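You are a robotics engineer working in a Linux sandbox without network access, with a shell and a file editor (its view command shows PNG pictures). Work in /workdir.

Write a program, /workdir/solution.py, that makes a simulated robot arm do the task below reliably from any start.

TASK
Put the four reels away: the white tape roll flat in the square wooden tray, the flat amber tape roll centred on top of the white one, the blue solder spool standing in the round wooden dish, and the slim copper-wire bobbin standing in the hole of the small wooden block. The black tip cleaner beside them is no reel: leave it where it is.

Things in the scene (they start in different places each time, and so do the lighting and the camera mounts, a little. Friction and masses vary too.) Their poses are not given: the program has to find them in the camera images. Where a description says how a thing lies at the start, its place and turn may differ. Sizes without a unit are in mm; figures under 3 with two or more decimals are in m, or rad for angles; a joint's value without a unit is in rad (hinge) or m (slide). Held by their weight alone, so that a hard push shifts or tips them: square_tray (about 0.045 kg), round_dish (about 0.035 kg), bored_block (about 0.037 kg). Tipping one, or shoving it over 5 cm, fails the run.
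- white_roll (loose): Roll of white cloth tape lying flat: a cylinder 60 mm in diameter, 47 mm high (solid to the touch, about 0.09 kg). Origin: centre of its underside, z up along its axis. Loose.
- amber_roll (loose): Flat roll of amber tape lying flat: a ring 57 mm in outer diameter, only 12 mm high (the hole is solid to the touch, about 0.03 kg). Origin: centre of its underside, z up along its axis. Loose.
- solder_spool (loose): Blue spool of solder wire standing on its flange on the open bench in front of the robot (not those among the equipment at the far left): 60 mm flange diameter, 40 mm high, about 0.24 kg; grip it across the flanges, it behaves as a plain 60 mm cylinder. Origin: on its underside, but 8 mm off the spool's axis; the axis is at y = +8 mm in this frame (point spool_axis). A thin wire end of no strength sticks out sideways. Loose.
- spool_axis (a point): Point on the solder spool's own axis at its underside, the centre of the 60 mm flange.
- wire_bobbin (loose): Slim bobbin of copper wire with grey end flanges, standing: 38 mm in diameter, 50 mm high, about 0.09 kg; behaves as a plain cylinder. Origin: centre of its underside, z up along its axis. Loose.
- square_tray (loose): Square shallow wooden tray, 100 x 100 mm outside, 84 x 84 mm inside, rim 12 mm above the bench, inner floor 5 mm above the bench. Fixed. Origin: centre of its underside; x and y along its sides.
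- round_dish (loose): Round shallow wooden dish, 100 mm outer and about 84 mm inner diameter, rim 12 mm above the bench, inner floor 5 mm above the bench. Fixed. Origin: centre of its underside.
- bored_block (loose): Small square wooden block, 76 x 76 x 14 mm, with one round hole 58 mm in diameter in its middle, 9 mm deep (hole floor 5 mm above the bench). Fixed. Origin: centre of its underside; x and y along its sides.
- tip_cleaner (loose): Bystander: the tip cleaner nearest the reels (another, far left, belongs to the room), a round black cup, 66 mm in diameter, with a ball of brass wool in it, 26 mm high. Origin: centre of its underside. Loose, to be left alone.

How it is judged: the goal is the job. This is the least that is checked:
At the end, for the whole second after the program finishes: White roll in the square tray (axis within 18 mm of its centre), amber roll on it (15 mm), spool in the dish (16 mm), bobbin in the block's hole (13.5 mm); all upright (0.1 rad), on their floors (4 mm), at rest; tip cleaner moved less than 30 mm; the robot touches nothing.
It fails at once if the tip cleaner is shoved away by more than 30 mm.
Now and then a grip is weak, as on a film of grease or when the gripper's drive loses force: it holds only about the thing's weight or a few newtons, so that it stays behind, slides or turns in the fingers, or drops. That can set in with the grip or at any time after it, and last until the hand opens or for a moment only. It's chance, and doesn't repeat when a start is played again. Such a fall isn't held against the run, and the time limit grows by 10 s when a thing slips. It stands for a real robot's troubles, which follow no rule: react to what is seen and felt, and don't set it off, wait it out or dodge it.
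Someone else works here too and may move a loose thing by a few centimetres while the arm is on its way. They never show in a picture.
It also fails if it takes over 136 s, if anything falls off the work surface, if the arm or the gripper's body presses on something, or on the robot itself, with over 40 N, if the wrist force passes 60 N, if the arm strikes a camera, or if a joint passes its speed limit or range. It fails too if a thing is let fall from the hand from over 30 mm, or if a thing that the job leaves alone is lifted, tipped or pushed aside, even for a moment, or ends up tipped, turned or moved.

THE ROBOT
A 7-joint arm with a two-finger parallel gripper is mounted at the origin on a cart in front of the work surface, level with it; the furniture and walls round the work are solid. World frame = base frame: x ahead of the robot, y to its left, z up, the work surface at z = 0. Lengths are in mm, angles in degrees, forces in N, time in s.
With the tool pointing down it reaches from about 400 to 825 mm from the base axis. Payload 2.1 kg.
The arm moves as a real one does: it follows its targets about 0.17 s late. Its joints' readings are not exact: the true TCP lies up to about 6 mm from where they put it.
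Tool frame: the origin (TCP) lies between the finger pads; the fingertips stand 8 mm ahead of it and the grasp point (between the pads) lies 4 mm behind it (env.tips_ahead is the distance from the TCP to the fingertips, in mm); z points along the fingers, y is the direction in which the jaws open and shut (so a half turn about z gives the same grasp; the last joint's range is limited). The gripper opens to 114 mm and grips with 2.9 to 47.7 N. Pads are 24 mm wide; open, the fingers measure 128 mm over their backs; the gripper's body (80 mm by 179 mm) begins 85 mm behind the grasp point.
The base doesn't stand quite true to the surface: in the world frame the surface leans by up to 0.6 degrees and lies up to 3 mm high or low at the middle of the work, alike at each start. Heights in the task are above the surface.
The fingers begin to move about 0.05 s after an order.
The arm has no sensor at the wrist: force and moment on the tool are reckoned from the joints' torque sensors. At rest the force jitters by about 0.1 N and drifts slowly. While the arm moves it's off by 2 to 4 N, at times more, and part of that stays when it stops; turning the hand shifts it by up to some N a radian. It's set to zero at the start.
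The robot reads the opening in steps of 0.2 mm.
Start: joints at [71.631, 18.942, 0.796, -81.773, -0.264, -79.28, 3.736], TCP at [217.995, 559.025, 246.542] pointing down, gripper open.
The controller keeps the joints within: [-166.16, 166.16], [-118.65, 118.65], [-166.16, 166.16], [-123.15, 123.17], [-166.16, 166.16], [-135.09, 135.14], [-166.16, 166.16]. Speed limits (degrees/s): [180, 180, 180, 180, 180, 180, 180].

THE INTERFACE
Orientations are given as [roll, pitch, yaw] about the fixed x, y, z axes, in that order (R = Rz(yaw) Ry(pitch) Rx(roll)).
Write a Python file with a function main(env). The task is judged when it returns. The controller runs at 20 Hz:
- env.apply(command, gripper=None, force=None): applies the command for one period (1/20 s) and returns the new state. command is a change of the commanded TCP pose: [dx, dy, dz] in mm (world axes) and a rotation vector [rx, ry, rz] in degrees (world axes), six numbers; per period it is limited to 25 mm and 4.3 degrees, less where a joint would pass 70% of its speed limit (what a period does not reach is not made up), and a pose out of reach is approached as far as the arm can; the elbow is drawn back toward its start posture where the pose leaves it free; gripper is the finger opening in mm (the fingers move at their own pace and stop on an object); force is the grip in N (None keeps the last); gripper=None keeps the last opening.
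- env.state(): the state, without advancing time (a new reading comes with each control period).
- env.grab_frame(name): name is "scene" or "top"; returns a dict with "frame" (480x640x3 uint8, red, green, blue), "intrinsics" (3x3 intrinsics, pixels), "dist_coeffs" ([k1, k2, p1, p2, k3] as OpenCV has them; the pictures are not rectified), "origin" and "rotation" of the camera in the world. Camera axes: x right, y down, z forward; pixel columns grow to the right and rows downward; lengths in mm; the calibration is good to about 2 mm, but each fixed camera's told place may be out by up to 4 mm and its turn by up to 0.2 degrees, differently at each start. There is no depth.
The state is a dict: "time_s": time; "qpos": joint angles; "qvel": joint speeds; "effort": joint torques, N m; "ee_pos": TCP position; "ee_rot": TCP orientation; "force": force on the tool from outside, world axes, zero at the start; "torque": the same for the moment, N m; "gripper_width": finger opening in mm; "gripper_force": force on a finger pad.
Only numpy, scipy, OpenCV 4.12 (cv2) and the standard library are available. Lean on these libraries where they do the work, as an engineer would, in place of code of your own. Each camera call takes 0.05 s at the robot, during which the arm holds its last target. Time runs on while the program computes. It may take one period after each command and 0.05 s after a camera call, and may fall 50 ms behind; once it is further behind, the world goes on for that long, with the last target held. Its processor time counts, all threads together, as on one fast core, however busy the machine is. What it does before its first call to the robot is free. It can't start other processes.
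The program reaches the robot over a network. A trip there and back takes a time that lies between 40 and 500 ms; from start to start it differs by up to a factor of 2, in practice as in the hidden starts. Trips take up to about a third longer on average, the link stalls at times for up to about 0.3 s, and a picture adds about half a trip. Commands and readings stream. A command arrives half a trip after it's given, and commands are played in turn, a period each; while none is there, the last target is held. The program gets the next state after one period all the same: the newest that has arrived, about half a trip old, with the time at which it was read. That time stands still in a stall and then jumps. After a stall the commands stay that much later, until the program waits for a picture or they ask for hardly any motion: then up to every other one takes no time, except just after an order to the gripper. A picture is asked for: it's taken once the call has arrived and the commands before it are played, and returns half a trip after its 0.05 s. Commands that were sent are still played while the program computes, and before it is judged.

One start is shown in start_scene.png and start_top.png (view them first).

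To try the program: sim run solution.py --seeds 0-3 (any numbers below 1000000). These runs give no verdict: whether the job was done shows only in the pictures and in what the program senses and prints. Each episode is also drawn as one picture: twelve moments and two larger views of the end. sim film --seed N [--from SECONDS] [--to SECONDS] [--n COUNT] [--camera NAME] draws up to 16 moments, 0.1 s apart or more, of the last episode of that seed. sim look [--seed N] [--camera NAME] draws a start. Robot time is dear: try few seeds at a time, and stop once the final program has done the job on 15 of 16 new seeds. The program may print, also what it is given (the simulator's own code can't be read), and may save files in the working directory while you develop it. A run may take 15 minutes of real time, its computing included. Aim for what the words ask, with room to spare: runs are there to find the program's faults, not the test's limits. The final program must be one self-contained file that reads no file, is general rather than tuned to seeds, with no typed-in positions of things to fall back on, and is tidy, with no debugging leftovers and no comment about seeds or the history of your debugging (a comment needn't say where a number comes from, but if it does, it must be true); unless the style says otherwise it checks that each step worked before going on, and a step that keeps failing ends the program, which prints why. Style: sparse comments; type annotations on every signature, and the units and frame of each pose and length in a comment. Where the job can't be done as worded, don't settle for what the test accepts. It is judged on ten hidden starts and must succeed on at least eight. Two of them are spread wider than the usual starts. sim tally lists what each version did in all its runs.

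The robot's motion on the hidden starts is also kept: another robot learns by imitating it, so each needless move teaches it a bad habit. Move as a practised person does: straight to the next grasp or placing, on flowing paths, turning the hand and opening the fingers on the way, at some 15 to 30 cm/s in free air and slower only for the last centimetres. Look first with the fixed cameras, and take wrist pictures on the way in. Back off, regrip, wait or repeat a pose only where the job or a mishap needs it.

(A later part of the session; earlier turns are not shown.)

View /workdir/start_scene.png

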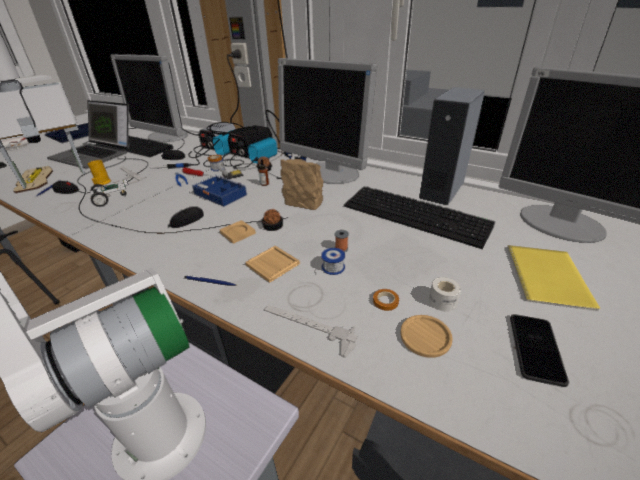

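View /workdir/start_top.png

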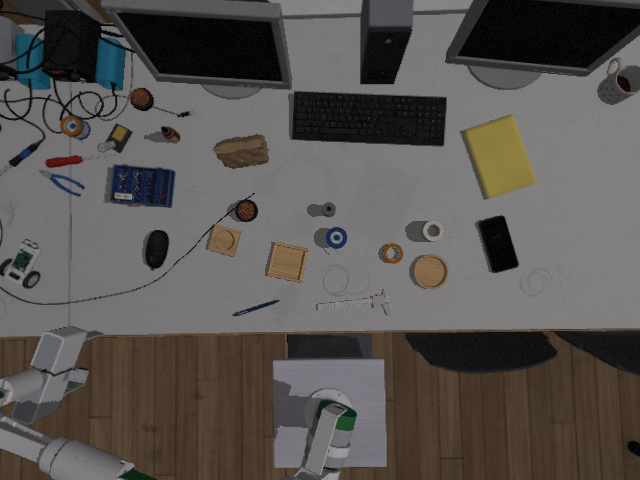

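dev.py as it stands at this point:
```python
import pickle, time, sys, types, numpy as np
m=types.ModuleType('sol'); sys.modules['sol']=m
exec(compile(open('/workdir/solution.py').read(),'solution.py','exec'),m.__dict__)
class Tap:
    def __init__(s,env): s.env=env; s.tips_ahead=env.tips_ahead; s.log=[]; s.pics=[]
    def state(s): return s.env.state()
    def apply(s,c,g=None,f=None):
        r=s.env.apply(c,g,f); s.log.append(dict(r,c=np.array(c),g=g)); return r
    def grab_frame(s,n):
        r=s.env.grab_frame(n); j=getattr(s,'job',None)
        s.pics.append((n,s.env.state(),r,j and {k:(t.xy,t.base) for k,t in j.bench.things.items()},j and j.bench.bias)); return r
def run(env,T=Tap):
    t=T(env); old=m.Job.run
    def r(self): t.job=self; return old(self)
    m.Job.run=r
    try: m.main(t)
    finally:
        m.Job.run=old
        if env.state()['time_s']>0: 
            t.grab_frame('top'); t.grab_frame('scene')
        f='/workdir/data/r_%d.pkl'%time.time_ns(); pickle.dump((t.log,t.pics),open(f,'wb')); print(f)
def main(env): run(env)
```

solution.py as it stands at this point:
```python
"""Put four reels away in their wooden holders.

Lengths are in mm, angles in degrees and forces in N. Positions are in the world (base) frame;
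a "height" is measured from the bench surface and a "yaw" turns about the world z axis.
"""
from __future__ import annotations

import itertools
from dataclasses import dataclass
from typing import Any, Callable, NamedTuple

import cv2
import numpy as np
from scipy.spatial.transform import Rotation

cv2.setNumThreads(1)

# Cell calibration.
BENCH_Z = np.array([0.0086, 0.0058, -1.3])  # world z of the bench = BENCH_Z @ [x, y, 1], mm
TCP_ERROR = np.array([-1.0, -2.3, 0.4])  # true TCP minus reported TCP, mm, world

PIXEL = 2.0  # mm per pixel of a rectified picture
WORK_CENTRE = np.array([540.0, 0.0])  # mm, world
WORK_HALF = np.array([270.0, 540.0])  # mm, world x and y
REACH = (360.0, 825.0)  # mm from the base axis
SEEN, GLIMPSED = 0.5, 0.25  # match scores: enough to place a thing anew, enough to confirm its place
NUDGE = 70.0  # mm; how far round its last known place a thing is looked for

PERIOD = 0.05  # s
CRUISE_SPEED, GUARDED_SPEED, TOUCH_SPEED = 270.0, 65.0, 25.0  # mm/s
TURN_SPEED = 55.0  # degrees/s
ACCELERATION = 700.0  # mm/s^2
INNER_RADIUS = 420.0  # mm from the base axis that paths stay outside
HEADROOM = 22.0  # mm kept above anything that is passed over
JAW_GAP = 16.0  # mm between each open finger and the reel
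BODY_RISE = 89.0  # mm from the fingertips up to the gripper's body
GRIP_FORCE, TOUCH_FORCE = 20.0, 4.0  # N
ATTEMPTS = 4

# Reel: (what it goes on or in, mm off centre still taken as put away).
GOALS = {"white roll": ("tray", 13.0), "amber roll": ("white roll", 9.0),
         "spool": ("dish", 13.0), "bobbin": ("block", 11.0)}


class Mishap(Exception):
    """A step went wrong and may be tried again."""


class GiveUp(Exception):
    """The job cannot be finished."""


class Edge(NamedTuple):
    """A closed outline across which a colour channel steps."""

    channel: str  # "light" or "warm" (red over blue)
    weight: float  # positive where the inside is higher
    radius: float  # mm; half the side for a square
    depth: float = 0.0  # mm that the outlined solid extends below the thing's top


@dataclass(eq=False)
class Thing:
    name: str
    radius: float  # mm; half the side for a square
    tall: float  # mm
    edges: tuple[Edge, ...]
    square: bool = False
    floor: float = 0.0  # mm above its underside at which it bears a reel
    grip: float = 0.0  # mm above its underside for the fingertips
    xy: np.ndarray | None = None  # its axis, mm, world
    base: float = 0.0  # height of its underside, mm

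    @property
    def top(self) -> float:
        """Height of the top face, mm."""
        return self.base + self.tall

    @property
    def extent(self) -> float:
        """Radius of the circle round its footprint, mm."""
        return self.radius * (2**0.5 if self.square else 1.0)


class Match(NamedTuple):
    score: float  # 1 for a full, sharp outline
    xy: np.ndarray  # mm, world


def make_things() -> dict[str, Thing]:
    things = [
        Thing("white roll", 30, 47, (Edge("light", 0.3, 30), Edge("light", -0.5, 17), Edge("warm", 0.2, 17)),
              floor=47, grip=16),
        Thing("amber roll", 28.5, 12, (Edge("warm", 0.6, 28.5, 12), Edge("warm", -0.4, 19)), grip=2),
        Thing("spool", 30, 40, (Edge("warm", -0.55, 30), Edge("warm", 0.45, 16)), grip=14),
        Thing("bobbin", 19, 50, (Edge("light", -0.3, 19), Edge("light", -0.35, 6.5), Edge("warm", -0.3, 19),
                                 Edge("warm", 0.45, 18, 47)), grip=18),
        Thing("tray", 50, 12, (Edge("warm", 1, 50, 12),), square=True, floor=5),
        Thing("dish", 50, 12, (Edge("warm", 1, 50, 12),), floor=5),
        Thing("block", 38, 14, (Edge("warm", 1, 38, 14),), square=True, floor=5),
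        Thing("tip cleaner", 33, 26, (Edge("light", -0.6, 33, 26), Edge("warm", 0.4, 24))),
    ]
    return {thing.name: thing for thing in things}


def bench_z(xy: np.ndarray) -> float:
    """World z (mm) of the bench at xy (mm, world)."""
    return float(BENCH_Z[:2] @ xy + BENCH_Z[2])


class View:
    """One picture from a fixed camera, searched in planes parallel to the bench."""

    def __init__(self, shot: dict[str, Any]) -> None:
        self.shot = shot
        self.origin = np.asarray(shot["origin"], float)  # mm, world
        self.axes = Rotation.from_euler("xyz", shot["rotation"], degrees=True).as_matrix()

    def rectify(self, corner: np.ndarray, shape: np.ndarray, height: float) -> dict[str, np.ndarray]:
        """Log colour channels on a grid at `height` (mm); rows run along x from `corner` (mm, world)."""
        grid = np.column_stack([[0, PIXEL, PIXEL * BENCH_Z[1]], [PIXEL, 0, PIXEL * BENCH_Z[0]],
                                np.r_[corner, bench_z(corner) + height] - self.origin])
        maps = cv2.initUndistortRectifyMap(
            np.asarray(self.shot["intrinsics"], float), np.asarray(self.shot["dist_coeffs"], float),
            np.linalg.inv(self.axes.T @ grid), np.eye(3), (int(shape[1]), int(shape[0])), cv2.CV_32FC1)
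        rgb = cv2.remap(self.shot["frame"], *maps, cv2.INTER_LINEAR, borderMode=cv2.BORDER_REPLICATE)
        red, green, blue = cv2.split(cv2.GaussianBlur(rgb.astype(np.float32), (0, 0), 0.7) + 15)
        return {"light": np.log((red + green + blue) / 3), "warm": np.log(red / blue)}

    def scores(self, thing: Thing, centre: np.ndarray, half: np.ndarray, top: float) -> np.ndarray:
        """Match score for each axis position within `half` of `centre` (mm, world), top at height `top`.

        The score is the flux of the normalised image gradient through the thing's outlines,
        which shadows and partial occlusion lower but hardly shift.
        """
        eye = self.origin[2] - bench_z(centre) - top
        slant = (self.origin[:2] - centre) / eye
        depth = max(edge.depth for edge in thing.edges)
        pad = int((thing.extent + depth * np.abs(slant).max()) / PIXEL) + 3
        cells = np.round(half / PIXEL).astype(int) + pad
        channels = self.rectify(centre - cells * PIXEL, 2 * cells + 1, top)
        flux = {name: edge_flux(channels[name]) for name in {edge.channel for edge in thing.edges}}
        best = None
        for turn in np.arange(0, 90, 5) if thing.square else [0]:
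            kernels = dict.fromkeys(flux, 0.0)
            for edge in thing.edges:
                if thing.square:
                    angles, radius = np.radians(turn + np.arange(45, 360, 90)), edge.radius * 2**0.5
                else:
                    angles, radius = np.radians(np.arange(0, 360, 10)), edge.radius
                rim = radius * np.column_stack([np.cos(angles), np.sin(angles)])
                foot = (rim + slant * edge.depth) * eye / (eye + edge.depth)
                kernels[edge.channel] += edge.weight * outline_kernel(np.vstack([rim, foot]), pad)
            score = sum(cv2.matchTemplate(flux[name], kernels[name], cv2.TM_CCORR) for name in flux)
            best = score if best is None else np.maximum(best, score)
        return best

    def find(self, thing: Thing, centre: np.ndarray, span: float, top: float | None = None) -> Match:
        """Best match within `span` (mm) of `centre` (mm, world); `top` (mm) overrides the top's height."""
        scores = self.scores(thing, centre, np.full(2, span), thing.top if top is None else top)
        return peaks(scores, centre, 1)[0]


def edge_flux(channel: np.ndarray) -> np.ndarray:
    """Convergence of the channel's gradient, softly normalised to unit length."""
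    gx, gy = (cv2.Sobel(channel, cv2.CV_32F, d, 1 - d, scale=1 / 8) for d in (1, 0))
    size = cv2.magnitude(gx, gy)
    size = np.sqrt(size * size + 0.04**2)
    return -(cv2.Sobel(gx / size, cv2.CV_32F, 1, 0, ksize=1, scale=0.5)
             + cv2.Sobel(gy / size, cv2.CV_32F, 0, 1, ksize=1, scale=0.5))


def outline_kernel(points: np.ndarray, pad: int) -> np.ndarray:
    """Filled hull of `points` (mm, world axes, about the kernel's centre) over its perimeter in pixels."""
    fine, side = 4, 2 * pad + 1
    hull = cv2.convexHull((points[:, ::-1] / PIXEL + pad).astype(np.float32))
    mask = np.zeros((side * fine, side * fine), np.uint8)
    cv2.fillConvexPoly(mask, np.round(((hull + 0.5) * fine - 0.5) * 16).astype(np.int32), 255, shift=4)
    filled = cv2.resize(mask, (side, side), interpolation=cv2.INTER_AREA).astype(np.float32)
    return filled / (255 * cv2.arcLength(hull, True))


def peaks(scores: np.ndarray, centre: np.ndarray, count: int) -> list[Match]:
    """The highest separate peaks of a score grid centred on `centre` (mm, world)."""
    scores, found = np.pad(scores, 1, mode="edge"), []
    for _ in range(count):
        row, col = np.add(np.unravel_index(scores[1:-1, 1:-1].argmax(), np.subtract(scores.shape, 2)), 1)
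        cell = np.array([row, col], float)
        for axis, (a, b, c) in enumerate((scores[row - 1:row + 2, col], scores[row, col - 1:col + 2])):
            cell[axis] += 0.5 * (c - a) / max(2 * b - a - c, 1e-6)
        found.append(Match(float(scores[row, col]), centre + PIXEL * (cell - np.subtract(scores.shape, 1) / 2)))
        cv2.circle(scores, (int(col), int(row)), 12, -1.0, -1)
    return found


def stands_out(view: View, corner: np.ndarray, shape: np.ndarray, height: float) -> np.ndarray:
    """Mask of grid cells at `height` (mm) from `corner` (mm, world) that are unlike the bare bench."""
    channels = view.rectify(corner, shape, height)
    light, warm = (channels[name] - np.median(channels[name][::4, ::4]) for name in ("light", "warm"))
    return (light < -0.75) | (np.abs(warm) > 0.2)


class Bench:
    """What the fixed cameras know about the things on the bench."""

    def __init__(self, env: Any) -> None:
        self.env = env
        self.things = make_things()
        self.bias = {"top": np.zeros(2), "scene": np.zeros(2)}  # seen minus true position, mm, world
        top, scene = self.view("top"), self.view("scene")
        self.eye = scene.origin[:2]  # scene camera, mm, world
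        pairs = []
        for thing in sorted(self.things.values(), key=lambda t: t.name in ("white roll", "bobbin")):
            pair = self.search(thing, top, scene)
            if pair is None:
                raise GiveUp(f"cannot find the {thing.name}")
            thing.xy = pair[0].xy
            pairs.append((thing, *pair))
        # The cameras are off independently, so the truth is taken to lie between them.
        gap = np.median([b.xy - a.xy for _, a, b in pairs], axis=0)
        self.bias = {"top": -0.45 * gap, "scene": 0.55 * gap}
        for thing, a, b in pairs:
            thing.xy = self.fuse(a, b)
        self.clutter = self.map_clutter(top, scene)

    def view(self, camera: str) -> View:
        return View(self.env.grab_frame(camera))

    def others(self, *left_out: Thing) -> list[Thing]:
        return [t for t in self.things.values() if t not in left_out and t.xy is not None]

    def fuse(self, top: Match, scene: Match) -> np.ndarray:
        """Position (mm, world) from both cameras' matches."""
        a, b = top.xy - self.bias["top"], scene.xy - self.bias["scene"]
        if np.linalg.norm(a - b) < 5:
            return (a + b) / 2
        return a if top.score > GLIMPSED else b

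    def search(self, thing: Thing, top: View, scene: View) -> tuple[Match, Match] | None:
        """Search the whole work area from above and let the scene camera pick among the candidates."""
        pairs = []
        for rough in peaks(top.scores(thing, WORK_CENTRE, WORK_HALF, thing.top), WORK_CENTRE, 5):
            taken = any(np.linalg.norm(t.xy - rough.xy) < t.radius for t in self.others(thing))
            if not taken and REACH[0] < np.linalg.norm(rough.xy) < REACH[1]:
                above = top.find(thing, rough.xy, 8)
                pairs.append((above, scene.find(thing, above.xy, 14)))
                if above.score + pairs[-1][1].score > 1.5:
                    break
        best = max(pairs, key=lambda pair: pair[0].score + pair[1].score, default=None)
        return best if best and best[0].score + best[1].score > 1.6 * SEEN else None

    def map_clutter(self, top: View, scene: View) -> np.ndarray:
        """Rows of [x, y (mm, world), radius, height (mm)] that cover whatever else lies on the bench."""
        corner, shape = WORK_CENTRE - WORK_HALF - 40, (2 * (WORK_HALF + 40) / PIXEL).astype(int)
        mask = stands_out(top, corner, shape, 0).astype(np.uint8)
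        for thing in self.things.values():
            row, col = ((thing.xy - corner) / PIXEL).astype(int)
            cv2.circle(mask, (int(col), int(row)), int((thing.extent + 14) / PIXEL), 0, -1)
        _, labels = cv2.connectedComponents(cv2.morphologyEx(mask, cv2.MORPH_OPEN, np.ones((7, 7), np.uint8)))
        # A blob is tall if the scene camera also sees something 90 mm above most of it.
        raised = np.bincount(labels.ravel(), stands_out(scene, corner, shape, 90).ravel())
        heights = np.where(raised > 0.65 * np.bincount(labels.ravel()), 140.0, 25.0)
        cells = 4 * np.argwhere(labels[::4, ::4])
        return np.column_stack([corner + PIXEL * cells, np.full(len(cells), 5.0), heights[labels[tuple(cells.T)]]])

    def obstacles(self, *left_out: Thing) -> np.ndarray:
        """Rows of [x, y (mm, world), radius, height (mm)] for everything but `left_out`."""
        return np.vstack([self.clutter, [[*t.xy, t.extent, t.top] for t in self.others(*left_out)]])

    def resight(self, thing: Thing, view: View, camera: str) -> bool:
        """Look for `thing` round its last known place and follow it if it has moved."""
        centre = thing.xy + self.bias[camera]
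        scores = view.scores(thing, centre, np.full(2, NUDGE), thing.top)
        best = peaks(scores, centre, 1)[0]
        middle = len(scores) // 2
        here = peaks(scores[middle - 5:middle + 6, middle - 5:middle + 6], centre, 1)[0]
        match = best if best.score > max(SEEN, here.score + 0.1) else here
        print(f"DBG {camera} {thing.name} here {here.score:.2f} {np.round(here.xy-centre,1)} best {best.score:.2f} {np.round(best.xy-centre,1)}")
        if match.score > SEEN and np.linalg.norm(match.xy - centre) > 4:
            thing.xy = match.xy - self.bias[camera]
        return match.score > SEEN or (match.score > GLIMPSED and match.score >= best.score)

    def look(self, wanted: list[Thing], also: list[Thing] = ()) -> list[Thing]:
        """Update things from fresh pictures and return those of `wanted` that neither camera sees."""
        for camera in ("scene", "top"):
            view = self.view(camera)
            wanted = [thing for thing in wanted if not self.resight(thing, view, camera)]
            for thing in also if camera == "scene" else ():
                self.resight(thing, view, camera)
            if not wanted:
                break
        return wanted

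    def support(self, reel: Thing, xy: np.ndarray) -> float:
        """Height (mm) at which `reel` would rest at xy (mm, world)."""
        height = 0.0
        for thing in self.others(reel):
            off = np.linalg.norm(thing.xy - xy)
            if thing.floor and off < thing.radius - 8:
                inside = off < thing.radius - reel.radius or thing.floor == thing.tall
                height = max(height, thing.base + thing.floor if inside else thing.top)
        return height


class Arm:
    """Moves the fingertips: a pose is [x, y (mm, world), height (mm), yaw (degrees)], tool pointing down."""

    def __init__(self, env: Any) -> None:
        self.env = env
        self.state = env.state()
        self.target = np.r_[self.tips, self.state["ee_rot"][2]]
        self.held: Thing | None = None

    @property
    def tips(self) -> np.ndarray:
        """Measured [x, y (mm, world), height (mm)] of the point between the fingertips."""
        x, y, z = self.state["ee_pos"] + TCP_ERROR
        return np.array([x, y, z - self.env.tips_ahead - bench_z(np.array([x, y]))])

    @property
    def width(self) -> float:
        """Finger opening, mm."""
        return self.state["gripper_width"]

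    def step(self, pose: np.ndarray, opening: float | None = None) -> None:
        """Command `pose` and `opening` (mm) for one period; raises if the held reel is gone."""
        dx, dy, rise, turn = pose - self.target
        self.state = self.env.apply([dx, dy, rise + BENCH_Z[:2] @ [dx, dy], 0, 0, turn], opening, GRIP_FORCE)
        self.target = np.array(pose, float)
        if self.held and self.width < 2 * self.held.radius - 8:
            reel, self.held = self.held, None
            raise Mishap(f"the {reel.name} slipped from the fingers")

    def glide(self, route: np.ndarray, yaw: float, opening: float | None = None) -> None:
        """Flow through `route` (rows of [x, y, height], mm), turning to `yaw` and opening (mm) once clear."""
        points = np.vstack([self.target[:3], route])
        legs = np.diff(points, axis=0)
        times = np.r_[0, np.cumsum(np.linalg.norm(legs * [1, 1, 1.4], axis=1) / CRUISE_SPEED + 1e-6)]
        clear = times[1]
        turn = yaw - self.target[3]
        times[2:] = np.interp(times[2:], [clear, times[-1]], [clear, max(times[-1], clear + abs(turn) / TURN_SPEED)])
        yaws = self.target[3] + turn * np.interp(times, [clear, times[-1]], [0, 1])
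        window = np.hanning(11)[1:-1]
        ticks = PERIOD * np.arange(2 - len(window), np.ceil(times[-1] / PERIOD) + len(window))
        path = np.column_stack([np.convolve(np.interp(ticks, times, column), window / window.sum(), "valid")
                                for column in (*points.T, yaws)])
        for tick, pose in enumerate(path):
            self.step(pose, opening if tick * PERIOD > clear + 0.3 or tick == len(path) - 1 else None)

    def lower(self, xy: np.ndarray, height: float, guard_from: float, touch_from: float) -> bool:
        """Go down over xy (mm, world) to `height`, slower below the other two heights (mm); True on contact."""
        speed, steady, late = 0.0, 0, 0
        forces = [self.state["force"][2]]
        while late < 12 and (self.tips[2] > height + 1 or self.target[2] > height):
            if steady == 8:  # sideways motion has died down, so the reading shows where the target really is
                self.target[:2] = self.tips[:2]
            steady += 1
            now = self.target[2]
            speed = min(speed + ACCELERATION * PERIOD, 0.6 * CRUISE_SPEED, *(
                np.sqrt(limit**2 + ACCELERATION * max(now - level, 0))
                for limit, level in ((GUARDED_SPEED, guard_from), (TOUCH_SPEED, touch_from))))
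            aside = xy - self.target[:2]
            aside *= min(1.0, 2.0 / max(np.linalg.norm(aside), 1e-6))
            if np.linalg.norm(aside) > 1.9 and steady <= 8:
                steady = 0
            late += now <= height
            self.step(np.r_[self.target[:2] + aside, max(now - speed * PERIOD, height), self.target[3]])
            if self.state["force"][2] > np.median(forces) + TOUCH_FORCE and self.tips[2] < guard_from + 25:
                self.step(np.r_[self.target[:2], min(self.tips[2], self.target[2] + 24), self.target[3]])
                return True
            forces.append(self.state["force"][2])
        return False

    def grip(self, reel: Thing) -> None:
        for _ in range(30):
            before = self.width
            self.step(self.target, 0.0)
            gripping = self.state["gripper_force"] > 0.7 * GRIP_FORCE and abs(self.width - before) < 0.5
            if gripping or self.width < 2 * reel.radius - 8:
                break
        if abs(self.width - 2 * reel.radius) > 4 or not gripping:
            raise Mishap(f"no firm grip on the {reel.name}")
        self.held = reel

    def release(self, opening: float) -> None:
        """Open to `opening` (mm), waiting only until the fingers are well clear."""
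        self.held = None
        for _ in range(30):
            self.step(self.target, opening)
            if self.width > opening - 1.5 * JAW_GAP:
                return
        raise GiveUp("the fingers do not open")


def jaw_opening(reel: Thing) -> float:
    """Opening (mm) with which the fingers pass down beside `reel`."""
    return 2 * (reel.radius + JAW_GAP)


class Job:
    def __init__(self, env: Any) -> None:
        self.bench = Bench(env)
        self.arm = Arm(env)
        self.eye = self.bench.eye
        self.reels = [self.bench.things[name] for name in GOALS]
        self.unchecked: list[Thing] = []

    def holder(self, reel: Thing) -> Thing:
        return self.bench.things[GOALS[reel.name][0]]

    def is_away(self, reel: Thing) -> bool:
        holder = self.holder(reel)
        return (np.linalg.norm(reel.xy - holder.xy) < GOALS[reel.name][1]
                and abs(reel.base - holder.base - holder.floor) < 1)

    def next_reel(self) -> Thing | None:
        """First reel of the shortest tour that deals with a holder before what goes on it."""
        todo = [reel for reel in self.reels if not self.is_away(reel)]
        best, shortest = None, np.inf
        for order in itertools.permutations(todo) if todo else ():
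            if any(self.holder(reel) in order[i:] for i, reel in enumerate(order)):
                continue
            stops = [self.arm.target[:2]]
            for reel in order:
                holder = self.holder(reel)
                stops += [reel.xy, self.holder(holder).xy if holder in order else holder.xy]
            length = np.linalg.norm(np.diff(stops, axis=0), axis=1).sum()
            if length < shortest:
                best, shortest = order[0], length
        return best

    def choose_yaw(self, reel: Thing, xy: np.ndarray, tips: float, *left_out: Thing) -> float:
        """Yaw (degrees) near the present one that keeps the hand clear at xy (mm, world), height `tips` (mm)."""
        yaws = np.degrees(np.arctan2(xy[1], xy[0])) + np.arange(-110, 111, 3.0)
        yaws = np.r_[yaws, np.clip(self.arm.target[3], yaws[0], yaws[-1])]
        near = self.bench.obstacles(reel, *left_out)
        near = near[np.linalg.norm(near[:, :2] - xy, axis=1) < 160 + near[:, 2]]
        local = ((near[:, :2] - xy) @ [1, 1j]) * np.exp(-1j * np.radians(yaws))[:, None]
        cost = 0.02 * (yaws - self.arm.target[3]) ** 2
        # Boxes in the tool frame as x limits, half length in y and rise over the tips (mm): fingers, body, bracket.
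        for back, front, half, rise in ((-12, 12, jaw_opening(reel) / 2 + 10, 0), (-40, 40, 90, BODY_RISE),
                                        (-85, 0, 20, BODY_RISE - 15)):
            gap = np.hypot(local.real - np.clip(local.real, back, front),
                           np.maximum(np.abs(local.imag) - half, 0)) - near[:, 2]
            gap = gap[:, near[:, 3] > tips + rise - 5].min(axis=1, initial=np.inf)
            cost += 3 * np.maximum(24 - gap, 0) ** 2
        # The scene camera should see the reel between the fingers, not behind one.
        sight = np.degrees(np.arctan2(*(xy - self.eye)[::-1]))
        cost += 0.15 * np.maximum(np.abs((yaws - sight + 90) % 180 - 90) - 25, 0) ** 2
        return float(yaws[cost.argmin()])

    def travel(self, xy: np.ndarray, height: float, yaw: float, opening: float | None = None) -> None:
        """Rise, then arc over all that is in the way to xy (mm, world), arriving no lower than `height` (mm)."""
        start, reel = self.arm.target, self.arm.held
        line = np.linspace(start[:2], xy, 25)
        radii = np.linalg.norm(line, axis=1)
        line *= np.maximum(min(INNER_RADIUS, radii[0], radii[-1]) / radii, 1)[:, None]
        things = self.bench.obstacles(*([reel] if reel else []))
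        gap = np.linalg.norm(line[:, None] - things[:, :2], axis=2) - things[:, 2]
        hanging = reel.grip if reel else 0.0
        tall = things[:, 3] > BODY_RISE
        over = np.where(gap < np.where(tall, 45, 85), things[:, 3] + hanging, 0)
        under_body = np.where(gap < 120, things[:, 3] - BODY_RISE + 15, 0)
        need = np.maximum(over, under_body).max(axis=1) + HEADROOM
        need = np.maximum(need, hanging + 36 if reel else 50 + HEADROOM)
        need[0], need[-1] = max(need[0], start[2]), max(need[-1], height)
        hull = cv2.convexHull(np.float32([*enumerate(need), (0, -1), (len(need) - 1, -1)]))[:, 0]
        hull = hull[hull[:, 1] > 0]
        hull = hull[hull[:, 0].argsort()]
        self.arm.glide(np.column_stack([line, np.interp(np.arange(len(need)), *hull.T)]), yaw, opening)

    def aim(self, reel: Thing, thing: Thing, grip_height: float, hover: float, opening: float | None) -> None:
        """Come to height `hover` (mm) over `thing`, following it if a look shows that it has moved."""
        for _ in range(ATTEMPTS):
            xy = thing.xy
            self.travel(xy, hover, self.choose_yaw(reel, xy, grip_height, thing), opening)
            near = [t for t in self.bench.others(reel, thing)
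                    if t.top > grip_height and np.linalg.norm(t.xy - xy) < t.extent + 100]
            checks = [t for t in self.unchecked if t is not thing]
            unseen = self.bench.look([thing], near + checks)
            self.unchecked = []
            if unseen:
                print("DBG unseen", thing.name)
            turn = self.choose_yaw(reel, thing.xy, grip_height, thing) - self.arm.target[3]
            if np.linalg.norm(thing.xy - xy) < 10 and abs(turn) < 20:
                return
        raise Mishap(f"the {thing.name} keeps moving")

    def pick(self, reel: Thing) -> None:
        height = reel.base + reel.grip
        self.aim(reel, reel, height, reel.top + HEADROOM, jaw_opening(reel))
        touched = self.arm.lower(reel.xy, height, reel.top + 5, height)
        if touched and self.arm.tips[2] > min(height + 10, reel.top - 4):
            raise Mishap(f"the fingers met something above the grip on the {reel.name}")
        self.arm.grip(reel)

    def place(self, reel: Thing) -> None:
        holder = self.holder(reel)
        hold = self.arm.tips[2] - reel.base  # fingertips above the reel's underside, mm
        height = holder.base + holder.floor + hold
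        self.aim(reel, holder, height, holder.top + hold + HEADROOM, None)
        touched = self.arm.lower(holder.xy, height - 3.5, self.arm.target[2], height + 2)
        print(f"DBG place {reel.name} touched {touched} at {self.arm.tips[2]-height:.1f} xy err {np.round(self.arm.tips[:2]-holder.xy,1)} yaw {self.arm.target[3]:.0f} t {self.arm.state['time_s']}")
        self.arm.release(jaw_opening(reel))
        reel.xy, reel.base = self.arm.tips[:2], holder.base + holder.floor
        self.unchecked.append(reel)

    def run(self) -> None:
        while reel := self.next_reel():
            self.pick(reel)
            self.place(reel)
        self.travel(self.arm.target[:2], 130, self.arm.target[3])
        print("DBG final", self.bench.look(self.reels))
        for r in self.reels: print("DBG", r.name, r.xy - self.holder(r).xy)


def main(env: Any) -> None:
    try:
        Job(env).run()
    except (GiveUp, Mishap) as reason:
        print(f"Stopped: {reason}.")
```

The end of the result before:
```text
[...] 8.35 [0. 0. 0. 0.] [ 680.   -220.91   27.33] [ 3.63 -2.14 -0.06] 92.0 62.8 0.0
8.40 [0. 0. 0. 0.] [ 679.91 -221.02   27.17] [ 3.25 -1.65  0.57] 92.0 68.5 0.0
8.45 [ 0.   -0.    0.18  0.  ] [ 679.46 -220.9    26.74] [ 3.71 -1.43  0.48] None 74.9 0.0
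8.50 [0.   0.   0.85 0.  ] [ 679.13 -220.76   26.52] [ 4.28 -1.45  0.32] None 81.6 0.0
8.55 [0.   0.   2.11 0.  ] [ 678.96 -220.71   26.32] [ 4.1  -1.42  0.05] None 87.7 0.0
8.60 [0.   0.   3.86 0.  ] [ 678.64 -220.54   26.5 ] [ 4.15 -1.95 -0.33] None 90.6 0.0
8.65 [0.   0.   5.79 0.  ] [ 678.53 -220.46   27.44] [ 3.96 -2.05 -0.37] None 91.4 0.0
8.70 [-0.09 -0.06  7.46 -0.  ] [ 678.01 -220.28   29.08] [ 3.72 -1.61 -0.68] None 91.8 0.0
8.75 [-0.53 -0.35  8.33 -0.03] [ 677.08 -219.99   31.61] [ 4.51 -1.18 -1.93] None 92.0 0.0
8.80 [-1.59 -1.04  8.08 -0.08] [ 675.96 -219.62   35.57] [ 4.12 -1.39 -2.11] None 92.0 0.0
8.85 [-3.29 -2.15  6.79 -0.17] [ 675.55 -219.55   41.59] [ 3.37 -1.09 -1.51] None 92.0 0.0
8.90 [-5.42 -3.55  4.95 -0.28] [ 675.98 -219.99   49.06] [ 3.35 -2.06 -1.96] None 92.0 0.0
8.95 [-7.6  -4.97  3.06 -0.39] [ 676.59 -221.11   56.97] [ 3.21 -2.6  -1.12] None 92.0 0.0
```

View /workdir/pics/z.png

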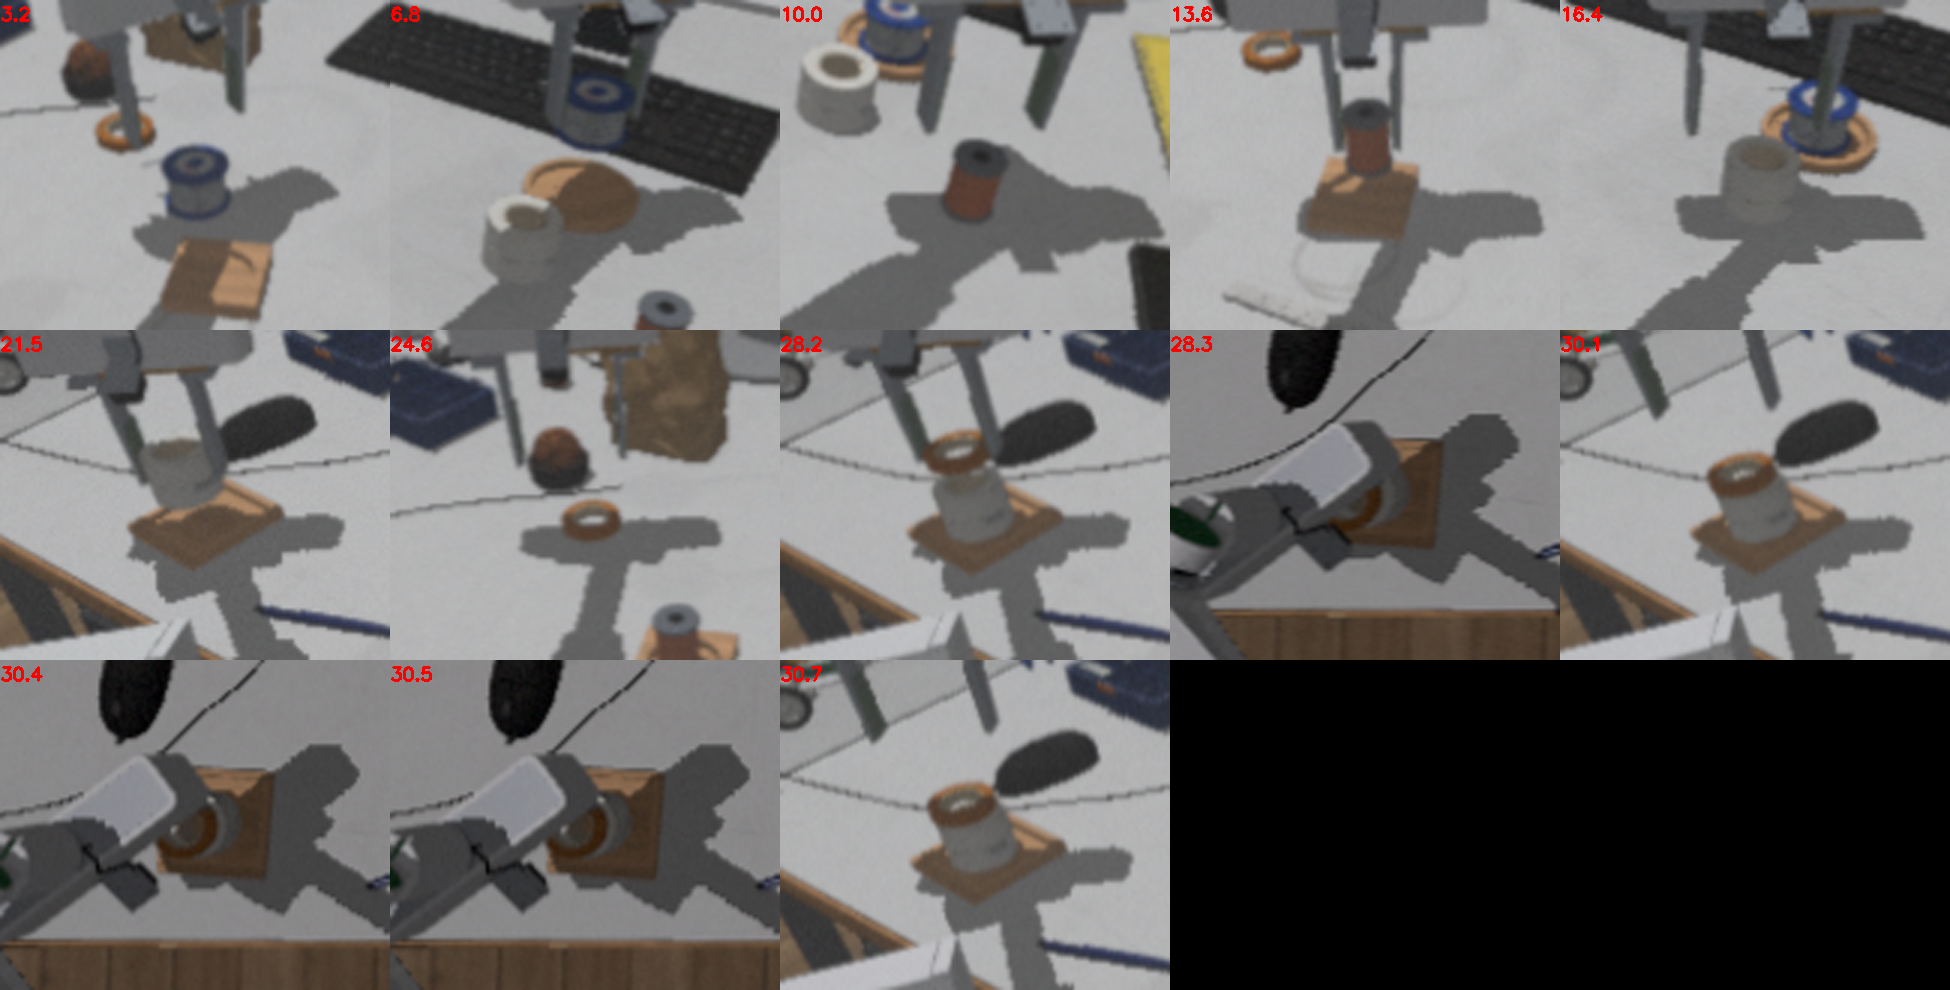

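```bash
cd /workdir; python3 - <<'E'
s=open('solution.py').read()
def rep(a,b):
    global s
    assert s.count(a)==1,a
    s=s.replace(a,b)
rep('''{"white roll": ("tray", 13.0), "amber roll": ("white roll", 9.0),
         "spool": ("dish", 13.0), "bobbin": ("block", 11.0)}''','''{"white roll": ("tray", 14.0), "amber roll": ("white roll", 10.0),
         "spool": ("dish", 13.0), "bobbin": ("block", 11.0)}''')
i=s.index('    def search(');j=s.index('    def map_clutter')
s=s[:i]+'''    def search(self, thing: Thing, top: View, scene: View) -> tuple[Match, Match] | None:
        """Search the whole work area from above and let the scene camera pick among the candidates."""
        best, best_score = None, 2 * SEEN
        for rough in peaks(top.scores(thing, WORK_CENTRE, WORK_HALF, thing.tall), WORK_CENTRE, 6):
            taken = any(np.linalg.norm(t.xy - rough.xy) < t.radius for t in self.others(thing) if not t.floor)
            if taken or not REACH[0] < np.linalg.norm(rough.xy) < REACH[1]:
                continue
            base = self.support(thing, rough.xy - self.bias["top"]) if thing.grip else 0.0
            above = top.find(thing, rough.xy, 24, base + thing.tall)
            aslant = scene.find(thing, above.xy, 14, base + thing.tall)
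            if above.score + aslant.score > best_score:
                best, best_score, thing.base = (above, aslant), above.score + aslant.score, base
            if best_score > 1.5:
                break
        return best

'''+s[j:]
i=s.index('    def look(');j=s.index('    def support')
s=s[:i]+'''    def look(self, wanted: list[Thing], scene: View) -> list[Thing]:
        """Update `wanted` from `scene`, then from above if need be; returns those that stay unseen."""
        wanted = [thing for thing in wanted if not self.resight(thing, scene, "scene")]
        top = self.view("top") if wanted else None
        return [thing for thing in wanted if not self.resight(thing, top, "top")]

'''+s[j:]
i=s.index('        speed, steady, late');j=s.index('    def release')
s=s[:i]+'''        speed, late = 0.0, 0
        forces = [self.state["force"][2]]
        while late < 12 and (self.tips[2] > height + 1.5 or self.target[2] > height):
            now = self.target[2]
            speed = min(speed + ACCELERATION * PERIOD, 0.6 * CRUISE_SPEED, *(
                np.sqrt(limit**2 + ACCELERATION * max(now - level, 0))
                for limit, level in ((GUARDED_SPEED, guard_from), (TOUCH_SPEED, touch_from))))
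            aside = 0.3 * (xy - self.target[:2])
            late += now <= height
            self.step(np.r_[self.target[:2] + aside, max(now - speed * PERIOD, height), self.target[3]])
            if self.state["force"][2] > np.median(forces) + TOUCH_FORCE and self.tips[2] < guard_from + 25:
                self.step(np.r_[self.target[:2], min(self.tips[2], self.target[2] + 24), self.target[3]])
                return True
            forces.append(self.state["force"][2])
        return False

    def grip(self, reel: Thing) -> None:
        """Close on `reel` and check the opening and the force."""
        widths = [self.width]
        while len(widths) < 30 and self.width > 2 * reel.radius - 8:
            self.step(self.target, 0.0)
            widths.append(self.width)
            if self.state["gripper_force"] > 0.5 and abs(widths[-1] - widths[-2]) < 0.5:
                break
        print(f"DBG grip {reel.name} w {self.width:.1f} f {self.state['gripper_force']:.1f} off {np.round(self.tips-self.target[:3],1)}")
        if abs(self.width - 2 * reel.radius) > 4 or self.state["gripper_force"] < 0.5 * GRIP_FORCE:
            raise Mishap(f"no firm grip on the {reel.name}")
        self.held = reel
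        if np.linalg.norm(self.tips[:2] - self.target[:2]) > 2:  # at rest, the reading shows the real target
            self.target[:2] = self.tips[:2]

'''+s[j:]
rep('''            reel, self.held = self.held, None
''','''            reel, self.held = self.held, None
            reel.xy = self.tips[:2]
''')
rep('''        hanging = reel.grip if reel else 0.0
''','''        room = max(reel.grip + HEADROOM, reel.tall + 4) if reel else HEADROOM  # even if the reel slides down
''')
rep('''things[:, 3] + hanging, 0)
        under_body = np.where(gap < 120, things[:, 3] - BODY_RISE + 15, 0)
        need = np.maximum(over, under_body).max(axis=1) + HEADROOM
        need = np.maximum(need, hanging + 36 if reel else 50 + HEADROOM)
''','''things[:, 3] + room, 0)
        under_body = np.where(gap < 120, things[:, 3] - BODY_RISE + HEADROOM, 0)
        need = np.maximum(over, under_body).max(axis=1, initial=room + (20 if reel else 50))
''')
i=s.index('    def aim(')
s=s[:i]+'''    def aim(self, reel: Thing, thing: Thing, grip_height: float, hover: float, opening: float | None) -> View:
        """Come to height `hover` (mm) over `thing`, following it if it has moved; returns the last picture."""
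        for _ in range(ATTEMPTS):
            xy = thing.xy
            self.travel(xy, hover, self.choose_yaw(reel, xy, grip_height, thing), opening)
            scene = self.bench.view("scene")
            self.arm.state = self.arm.env.state()
            for other in self.bench.others(reel, thing):
                near = other.top > grip_height and np.linalg.norm(other.xy - xy) < other.extent + 100
                covered = any(self.holder(r) is other and self.is_away(r) for r in self.reels)
                if (near or other in self.unchecked) and not covered:
                    if self.bench.resight(other, scene, "scene"):
                        self.unchecked.discard(other)
            if self.bench.look([thing], scene):
                print("DBG unseen", thing.name)
            turn = self.choose_yaw(reel, thing.xy, grip_height, thing) - self.arm.target[3]
            if np.linalg.norm(thing.xy - xy) < 10 and abs(turn) < 20:
                return scene
        raise Mishap(f"the {thing.name} keeps moving")

    def pick(self, reel: Thing) -> None:
        height = reel.base + reel.grip
        self.aim(reel, reel, height, reel.top + HEADROOM, jaw_opening(reel))
        touched = self.arm.lower(reel.xy, height, reel.top + 5, height)
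        if touched and self.arm.tips[2] > min(height + 10, reel.top - 4):
            raise Mishap(f"the fingers met something above the grip on the {reel.name}")
        self.arm.grip(reel)

    def place(self, reel: Thing) -> None:
        holder = self.holder(reel)
        hold = self.arm.tips[2] - reel.base  # fingertips above the reel's underside, mm
        along = (reel.xy - self.arm.tips[:2]) @ self.arm.axes[0]  # reel off centre along the pads, mm
        height = holder.base + holder.floor + hold
        scene = self.aim(reel, holder, height, holder.top + hold + 2 * HEADROOM, None)

        # Where the camera sees the reel across the jaws takes out the offset between camera and hand.
        tips, (ahead, across) = self.arm.tips, self.arm.axes
        centre = tips[:2] + along * ahead + self.bench.bias["scene"]
        seen = scene.find(reel, centre, 16, tips[2] - hold + reel.tall)
        print(f"DBG inhand {reel.name} {seen.score:.2f} at {tips[0]:.0f} {tips[1]:.0f} yaw {self.arm.target[3]:.0f} along {along:.1f} res {(seen.xy-centre)@ahead:.1f} {(seen.xy-centre)@across:.1f}")
        if seen.score > SEEN:
            self.skew = float(np.clip((seen.xy - centre) @ across, -10, 10))
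        offset = along * ahead + self.skew * across

        touched = self.arm.lower(holder.xy - offset, height - 3.5, height + reel.tall - reel.grip, height + 2)
        print(f"DBG place {reel.name} touched {touched} at {self.arm.tips[2]-height:.1f} xy err {np.round(self.arm.tips[:2]+offset-holder.xy,1)} t {self.arm.state['time_s']}")
        self.arm.release(jaw_opening(reel))
        reel.xy, reel.base = self.arm.tips[:2] + offset, holder.base + holder.floor
        self.unchecked.add(reel)

    def refind(self, reel: Thing) -> None:
        """Find a reel that is not where it should be, moving the arm aside only if one look won't do."""
        self.travel(self.arm.target[:2], 0, self.arm.target[3], jaw_opening(reel))
        match = self.bench.view("scene").find(reel, reel.xy, NUDGE, reel.tall)
        xy = match.xy - self.bench.bias["scene"]
        print(f"DBG refind {reel.name} {match}")
        if match.score > 0.65 and all(np.linalg.norm(t.xy - xy) > t.extent + 15 for t in self.bench.others(reel)):
            reel.xy, reel.base = xy, 0.0
            return
        for swing in (30, -60):
            bearing = np.arctan2(*self.arm.target[1::-1]) + np.radians(swing) * (1 if reel.xy[1] < 250 else -1)
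            self.travel(520 * np.array([np.cos(bearing), np.sin(bearing)]), 150, self.arm.target[3])
            top, scene = self.bench.view("top"), self.bench.view("scene")
            if pair := self.bench.search(reel, top, scene):
                print(f"DBG search {pair} {reel.base}")
                reel.xy = self.bench.fuse(*pair)
                return
        raise GiveUp(f"the {reel.name} is nowhere to be seen standing upright")

    def inspect(self) -> bool:
        """Draw back from the last reel and look whether all are put away."""
        self.travel(self.arm.target[:2], self.arm.target[2] + 90, self.arm.target[3])
        uncovered = [reel for reel in self.reels if reel not in map(self.holder, self.reels)]
        for reel in self.bench.look(uncovered, self.bench.view("scene")):
            self.refind(reel)
        for r in self.reels: print("DBG end", r.name, np.round(r.xy - self.holder(r).xy,1))
        return all(map(self.is_away, self.reels))

    def run(self) -> None:
        tries = dict.fromkeys(self.reels, 0)
        while (reel := self.next_reel()) or not self.inspect():
            if reel is None:
                continue
            if tries[reel] == ATTEMPTS:
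                raise GiveUp(f"the {reel.name} is still not put away after {ATTEMPTS} tries")
            tries[reel] += 1
            try:
                self.pick(reel)
                self.place(reel)
            except Mishap as mishap:
                print(f"At {self.arm.state['time_s']:.1f} s {mishap}.")
                self.arm.release(jaw_opening(reel))
                self.refind(reel)
        print("All four reels are put away.")


def main(env: Any) -> None:
    try:
        Job(env).run()
    except GiveUp as reason:
        print(f"Stopped: {reason}.")
'''
rep("        self.unchecked: list[Thing] = []\n","        self.unchecked: set[Thing] = set()\n        self.skew = 0.0  # mm across the jaws by which the cameras see the hand off its reported place\n")
rep('''    @property
    def width(''','''    @property
    def axes(self) -> np.ndarray:
        """Level unit vectors (world) along the pads and across the jaws."""
        cos, sin = np.cos(np.radians(self.target[3])), np.sin(np.radians(self.target[3]))
        return np.array([[cos, sin], [-sin, cos]])

    @property
    def width(''')
open('solution.py','w').write(s)
E
sim run dev.py --seeds 2-7 > run1.log; grep -v "DBG scene\|DBG top\|drawn" run1.log
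```

```text
seed 2: ran (38.83 s, 0.33 s of it while the program computed)
  peaks (forces smoothed over 0.04 s; joint_speed as a share of its limit): {'wrist_N': 13.79, 'joint_speed': 0.2}; upsets: ['white_roll was moved 19 mm at 3.5 s']
  printed:
    DBG grip white roll w 58.3 f 20.0 off [ 1.2 -2.  -1.7]
    DBG inhand white roll 0.69 at 474 315 yaw 41 along 0.4 res -1.2 1.5
    DBG place white roll touched True at 0.2 xy err [0.6 0.2] t 10.45
    DBG grip bobbin w 37.5 f 20.0 off [ 0.6 -0.1  0.4]
    DBG inhand bobbin 0.73 at 546 -6 yaw 41 along -0.4 res 1.8 6.6
    DBG place bobbin touched True at -0.2 xy err [0.6 0.3] t 16.4
    DBG grip spool w 59.0 f 20.0 off [ 0.1  0.1 -0.9]
    At 21.5 s the spool slipped from the fingers.
    DBG refind spool Match(score=0.937852144241333, xy=array([ 513.78048477, -358.50050006]))
    DBG grip spool w 59.2 f 20.0 off [ 1.  -0.7  0.1]
    DBG inhand spool 0.95 at 429 -63 yaw 26 along -0.6 res -1.7 -0.8
    DBG place spool touched True at -0.2 xy err [0.6 0.1] t 28.6667
    DBG grip amber roll w 55.9 f 20.0 off [0.6 0.1 0.3]
    DBG inhand amber roll 0.91 at 474 315 yaw 26 along -0.6 res -3.0 3.1
    DBG place amber roll touched True at -0.4 xy err [0.8 0.3] t 35.85
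    DBG end white roll [ 0.7 -0.1]
    DBG end amber roll [-4.8  0.4]
    DBG end spool [-2.6  4.5]
    DBG end bobbin [1.2 0.2]
    All four reels are put away.
    /workdir/data/r_1799215624743068876.pkl
seed 3: ran (45.44 s, 0.19 s of it while the program computed)
  peaks (forces smoothed over 0.04 s; joint_speed as a share of its limit): {'wrist_N': 13.03, 'joint_speed': 0.22}; upsets: ['white_roll was moved 25 mm at 3.3 s']
  printed:
    DBG grip spool w 59.0 f 20.0 off [ 0.7 -1.2 -1.1]
    At 6.9 s the spool slipped from the fingers.
    DBG refind spool Match(score=0.9686858654022217, xy=array([ 477.04645252, -322.80406227]))
    DBG grip spool w 59.2 f 20.0 off [ 1.2 -1.5 -0.3]
    DBG inhand spool 0.91 at 450 8 yaw 30 along -0.3 res -3.7 -1.3
    DBG place spool touched True at -0.2 xy err [ 1.7 -1.9] t 13.8083
    DBG grip bobbin w 37.5 f 20.0 off [ 1.7 -2.   0.1]
    DBG inhand bobbin 0.74 at 642 125 yaw 30 along -0.5 res -6.1 2.2
    DBG place bobbin touched True at -0.1 xy err [0.1 0.1] t 20.6917
    DBG grip white roll w 58.1 f 20.0 off [ 0.  -0.1  0.3]
    DBG inhand white roll 0.50 at 395 289 yaw 30 along 0.0 res -2.4 -2.7
    DBG place white roll touched True at 0.2 xy err [-0.  0.] t 28.375
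    DBG grip amber roll w 55.7 f 20.0 off [-0.2  0.  -0.8]
    DBG unseen white roll
    DBG inhand amber roll 0.89 at 388 289 yaw 30 along 0.2 res -7.7 -1.2
    DBG place amber roll touched True at -0.4 xy err [0.3 0.1] t 37.2
    DBG refind bobbin Match(score=0.42419978976249695, xy=array([584.07008715,  88.83677546]))
    Stopped: the bobbin is nowhere to be seen standing upright.
    /workdir/data/r_1799215637385897656.pkl
seed 4: ran (30.04 s, 0.23 s of it while the program computed)
  peaks (forces smoothed over 0.04 s; joint_speed as a share of its limit): {'wrist_N': 11.25, 'joint_speed': 0.21}
  printed:
    DBG grip white roll w 58.3 f 20.0 off [ 1.2 -1.9 -0.7]
    DBG inhand white roll 0.62 at 442 -206 yaw 42 along 0.9 res 2.7 5.0
    DBG place white roll touched True at -0.1 xy err [ 0.6 -0.2] t 8.6833
    DBG grip spool w 59.0 f 20.0 off [ 2.1 -0.2  0.3]
    DBG inhand spool 0.83 at 411 257 yaw 68 along -0.6 res -4.9 3.9
    DBG place spool touched True at 0.2 xy err [-1.5  0.3] t 14.8667
    DBG grip amber roll w 55.9 f 20.0 off [-1.4  0.2  0.5]
    DBG inhand amber roll 0.83 at 440 -204 yaw 45 along 0.4 res 0.9 5.2
    DBG place amber roll touched True at -0.7 xy err [-1.6  0.1] t 21.1917
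    DBG grip bobbin w 37.5 f 20.0 off [-1.5 -0.   0.1]
    DBG inhand bobbin 0.56 at 636 -282 yaw 31 along 1.1 res 4.2 6.4
    DBG place bobbin touched True at 0.0 xy err [-1.4  0.1] t 27.2833
    DBG end white roll [0.5 0.1]
    DBG end amber roll [-0.6 -0.1]
    DBG end spool [-1.4  0.2]
    DBG end bobbin [-0.9 -0.1]
    All four reels are put away.
    /workdir/data/r_1799215601854581540.pkl
seed 5: ran (41.43 s, 0.26 s of it while the program computed)
  peaks (forces smoothed over 0.04 s; joint_speed as a share of its limit): {'wrist_N': 11.25, 'joint_speed': 0.21}
  printed:
    DBG grip bobbin w 37.5 f 20.0 off [ 1.2 -2.1 -1.3]
    DBG inhand bobbin 0.54 at 684 -181 yaw 40 along 1.3 res 1.8 3.7
    DBG place bobbin touched True at -0.2 xy err [0.8 0.1] t 8.2333
    DBG grip spool w 59.2 f 20.0 off [ 0.6 -0.3 -0.1]
    At 11.9 s the spool slipped from the fingers.
    DBG refind spool Match(score=0.9165205955505371, xy=array([ 637.92494502, -291.39599118]))
    DBG grip spool w 59.2 f 20.0 off [ 0.7 -0.2  0.5]
    DBG inhand spool 0.93 at 466 -82 yaw 30 along -0.5 res 0.2 0.1
    DBG place spool touched True at -0.1 xy err [0.7 0.2] t 18.1
    DBG grip white roll w 58.3 f 20.0 off [ 1.  -0.1  0.2]
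    DBG inhand white roll 0.82 at 662 -25 yaw 30 along -0.8 res -6.2 5.5
    DBG place white roll touched True at -0.2 xy err [ 0.7 -0.8] t 24.7333
    DBG grip amber roll w 55.9 f 20.0 off [-0.2 -1.  -0.4]
    DBG inhand amber roll 0.95 at 663 -24 yaw 35 along 0.8 res 2.9 6.6
    DBG place amber roll touched True at -1.1 xy err [0.8 0.4] t 32.9667
    DBG refind bobbin Match(score=0.4550236463546753, xy=array([ 623.78994347, -190.30265526]))
    Stopped: the bobbin is nowhere to be seen standing upright.
    /workdir/data/r_1799215626929683954.pkl
seed 6: ran (31.46 s, 0.28 s of it while the program computed)
  peaks (forces smoothed over 0.04 s; joint_speed as a share of its limit): {'wrist_N': 13.4, 'joint_speed': 0.18}
  printed:
    DBG grip white roll w 58.5 f 20.0 off [ 1.1 -2.1 -0.8]
    DBG inhand white roll 0.80 at 656 -297 yaw 34 along 1.4 res 1.8 3.3
    DBG place white roll touched True at -0.0 xy err [ 0.8 -0.1] t 8.5833
    DBG grip spool w 59.2 f 20.0 off [ 0.6  0.1 -0.2]
    DBG inhand spool 0.91 at 454 7 yaw 32 along -0.5 res -2.5 -1.7
    DBG place spool touched True at -0.2 xy err [0.6 0.1] t 15.075
    DBG grip amber roll w 55.7 f 20.0 off [ 0.  -0.3 -0.1]
    DBG inhand amber roll 0.94 at 655 -297 yaw 28 along 0.1 res 3.4 2.5
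    DBG place amber roll touched True at -0.8 xy err [ 1.  -0.1] t 22.7583
    DBG grip bobbin w 37.5 f 20.0 off [ 0.6 -0.   0.4]
    DBG inhand bobbin 0.59 at 431 -196 yaw 28 along -0.5 res 3.4 -0.8
    DBG place bobbin touched True at -0.1 xy err [ 0.8 -0.2] t 28.55
    DBG end white roll [-1.   0.6]
    DBG end amber roll [0.5 0.1]
    DBG end spool [-3.5  2.6]
    DBG end bobbin [0.6 0.2]
    All four reels are put away.
    /workdir/data/r_1799215652304089600.pkl
seed 7: ran (36.77 s, 0.24 s of it while the program computed)
  peaks (forces smoothed over 0.04 s; joint_speed as a share of its limit): {'wrist_N': 15.93, 'joint_speed': 0.3}
  printed:
    DBG grip bobbin w 37.5 f 20.0 off [ 1.1 -2.  -1.3]
    DBG inhand bobbin 0.59 at 339 -320 yaw 36 along 1.2 res 6.3 3.2
    DBG place bobbin touched True at -0.0 xy err [0.6 0. ] t 8.6917
    DBG grip white roll w 58.5 f 20.0 off [ 0.2  0.4 -0.7]
    DBG inhand white roll 0.57 at 642 -31 yaw 9 along -0.2 res -4.4 3.6
    DBG place white roll touched True at -0.3 xy err [0.7 0. ] t 15.9083
    DBG grip amber roll w 55.7 f 20.0 off [0.8 0.2 0.4]
    DBG unseen white roll
    DBG inhand amber roll 0.85 at 637 -31 yaw 9 along -0.8 res -7.6 3.5
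    DBG place amber roll touched True at -0.6 xy err [1.2 0.7] t 21.9833
    DBG grip spool w 59.4 f 20.0 off [ 0.6 -0.9  0.4]
    DBG inhand spool 0.76 at 407 222 yaw 24 along -0.5 res -3.9 -0.0
    DBG place spool touched True at 0.1 xy err [0.7 0.2] t 28.4583
    DBG refind bobbin Match(score=0.43203410506248474, xy=array([ 308.41254312, -314.52081571]))
    Stopped: the bobbin is nowhere to be seen standing upright.
    /workdir/data/r_1799215680371643783.pkl
6 run
```

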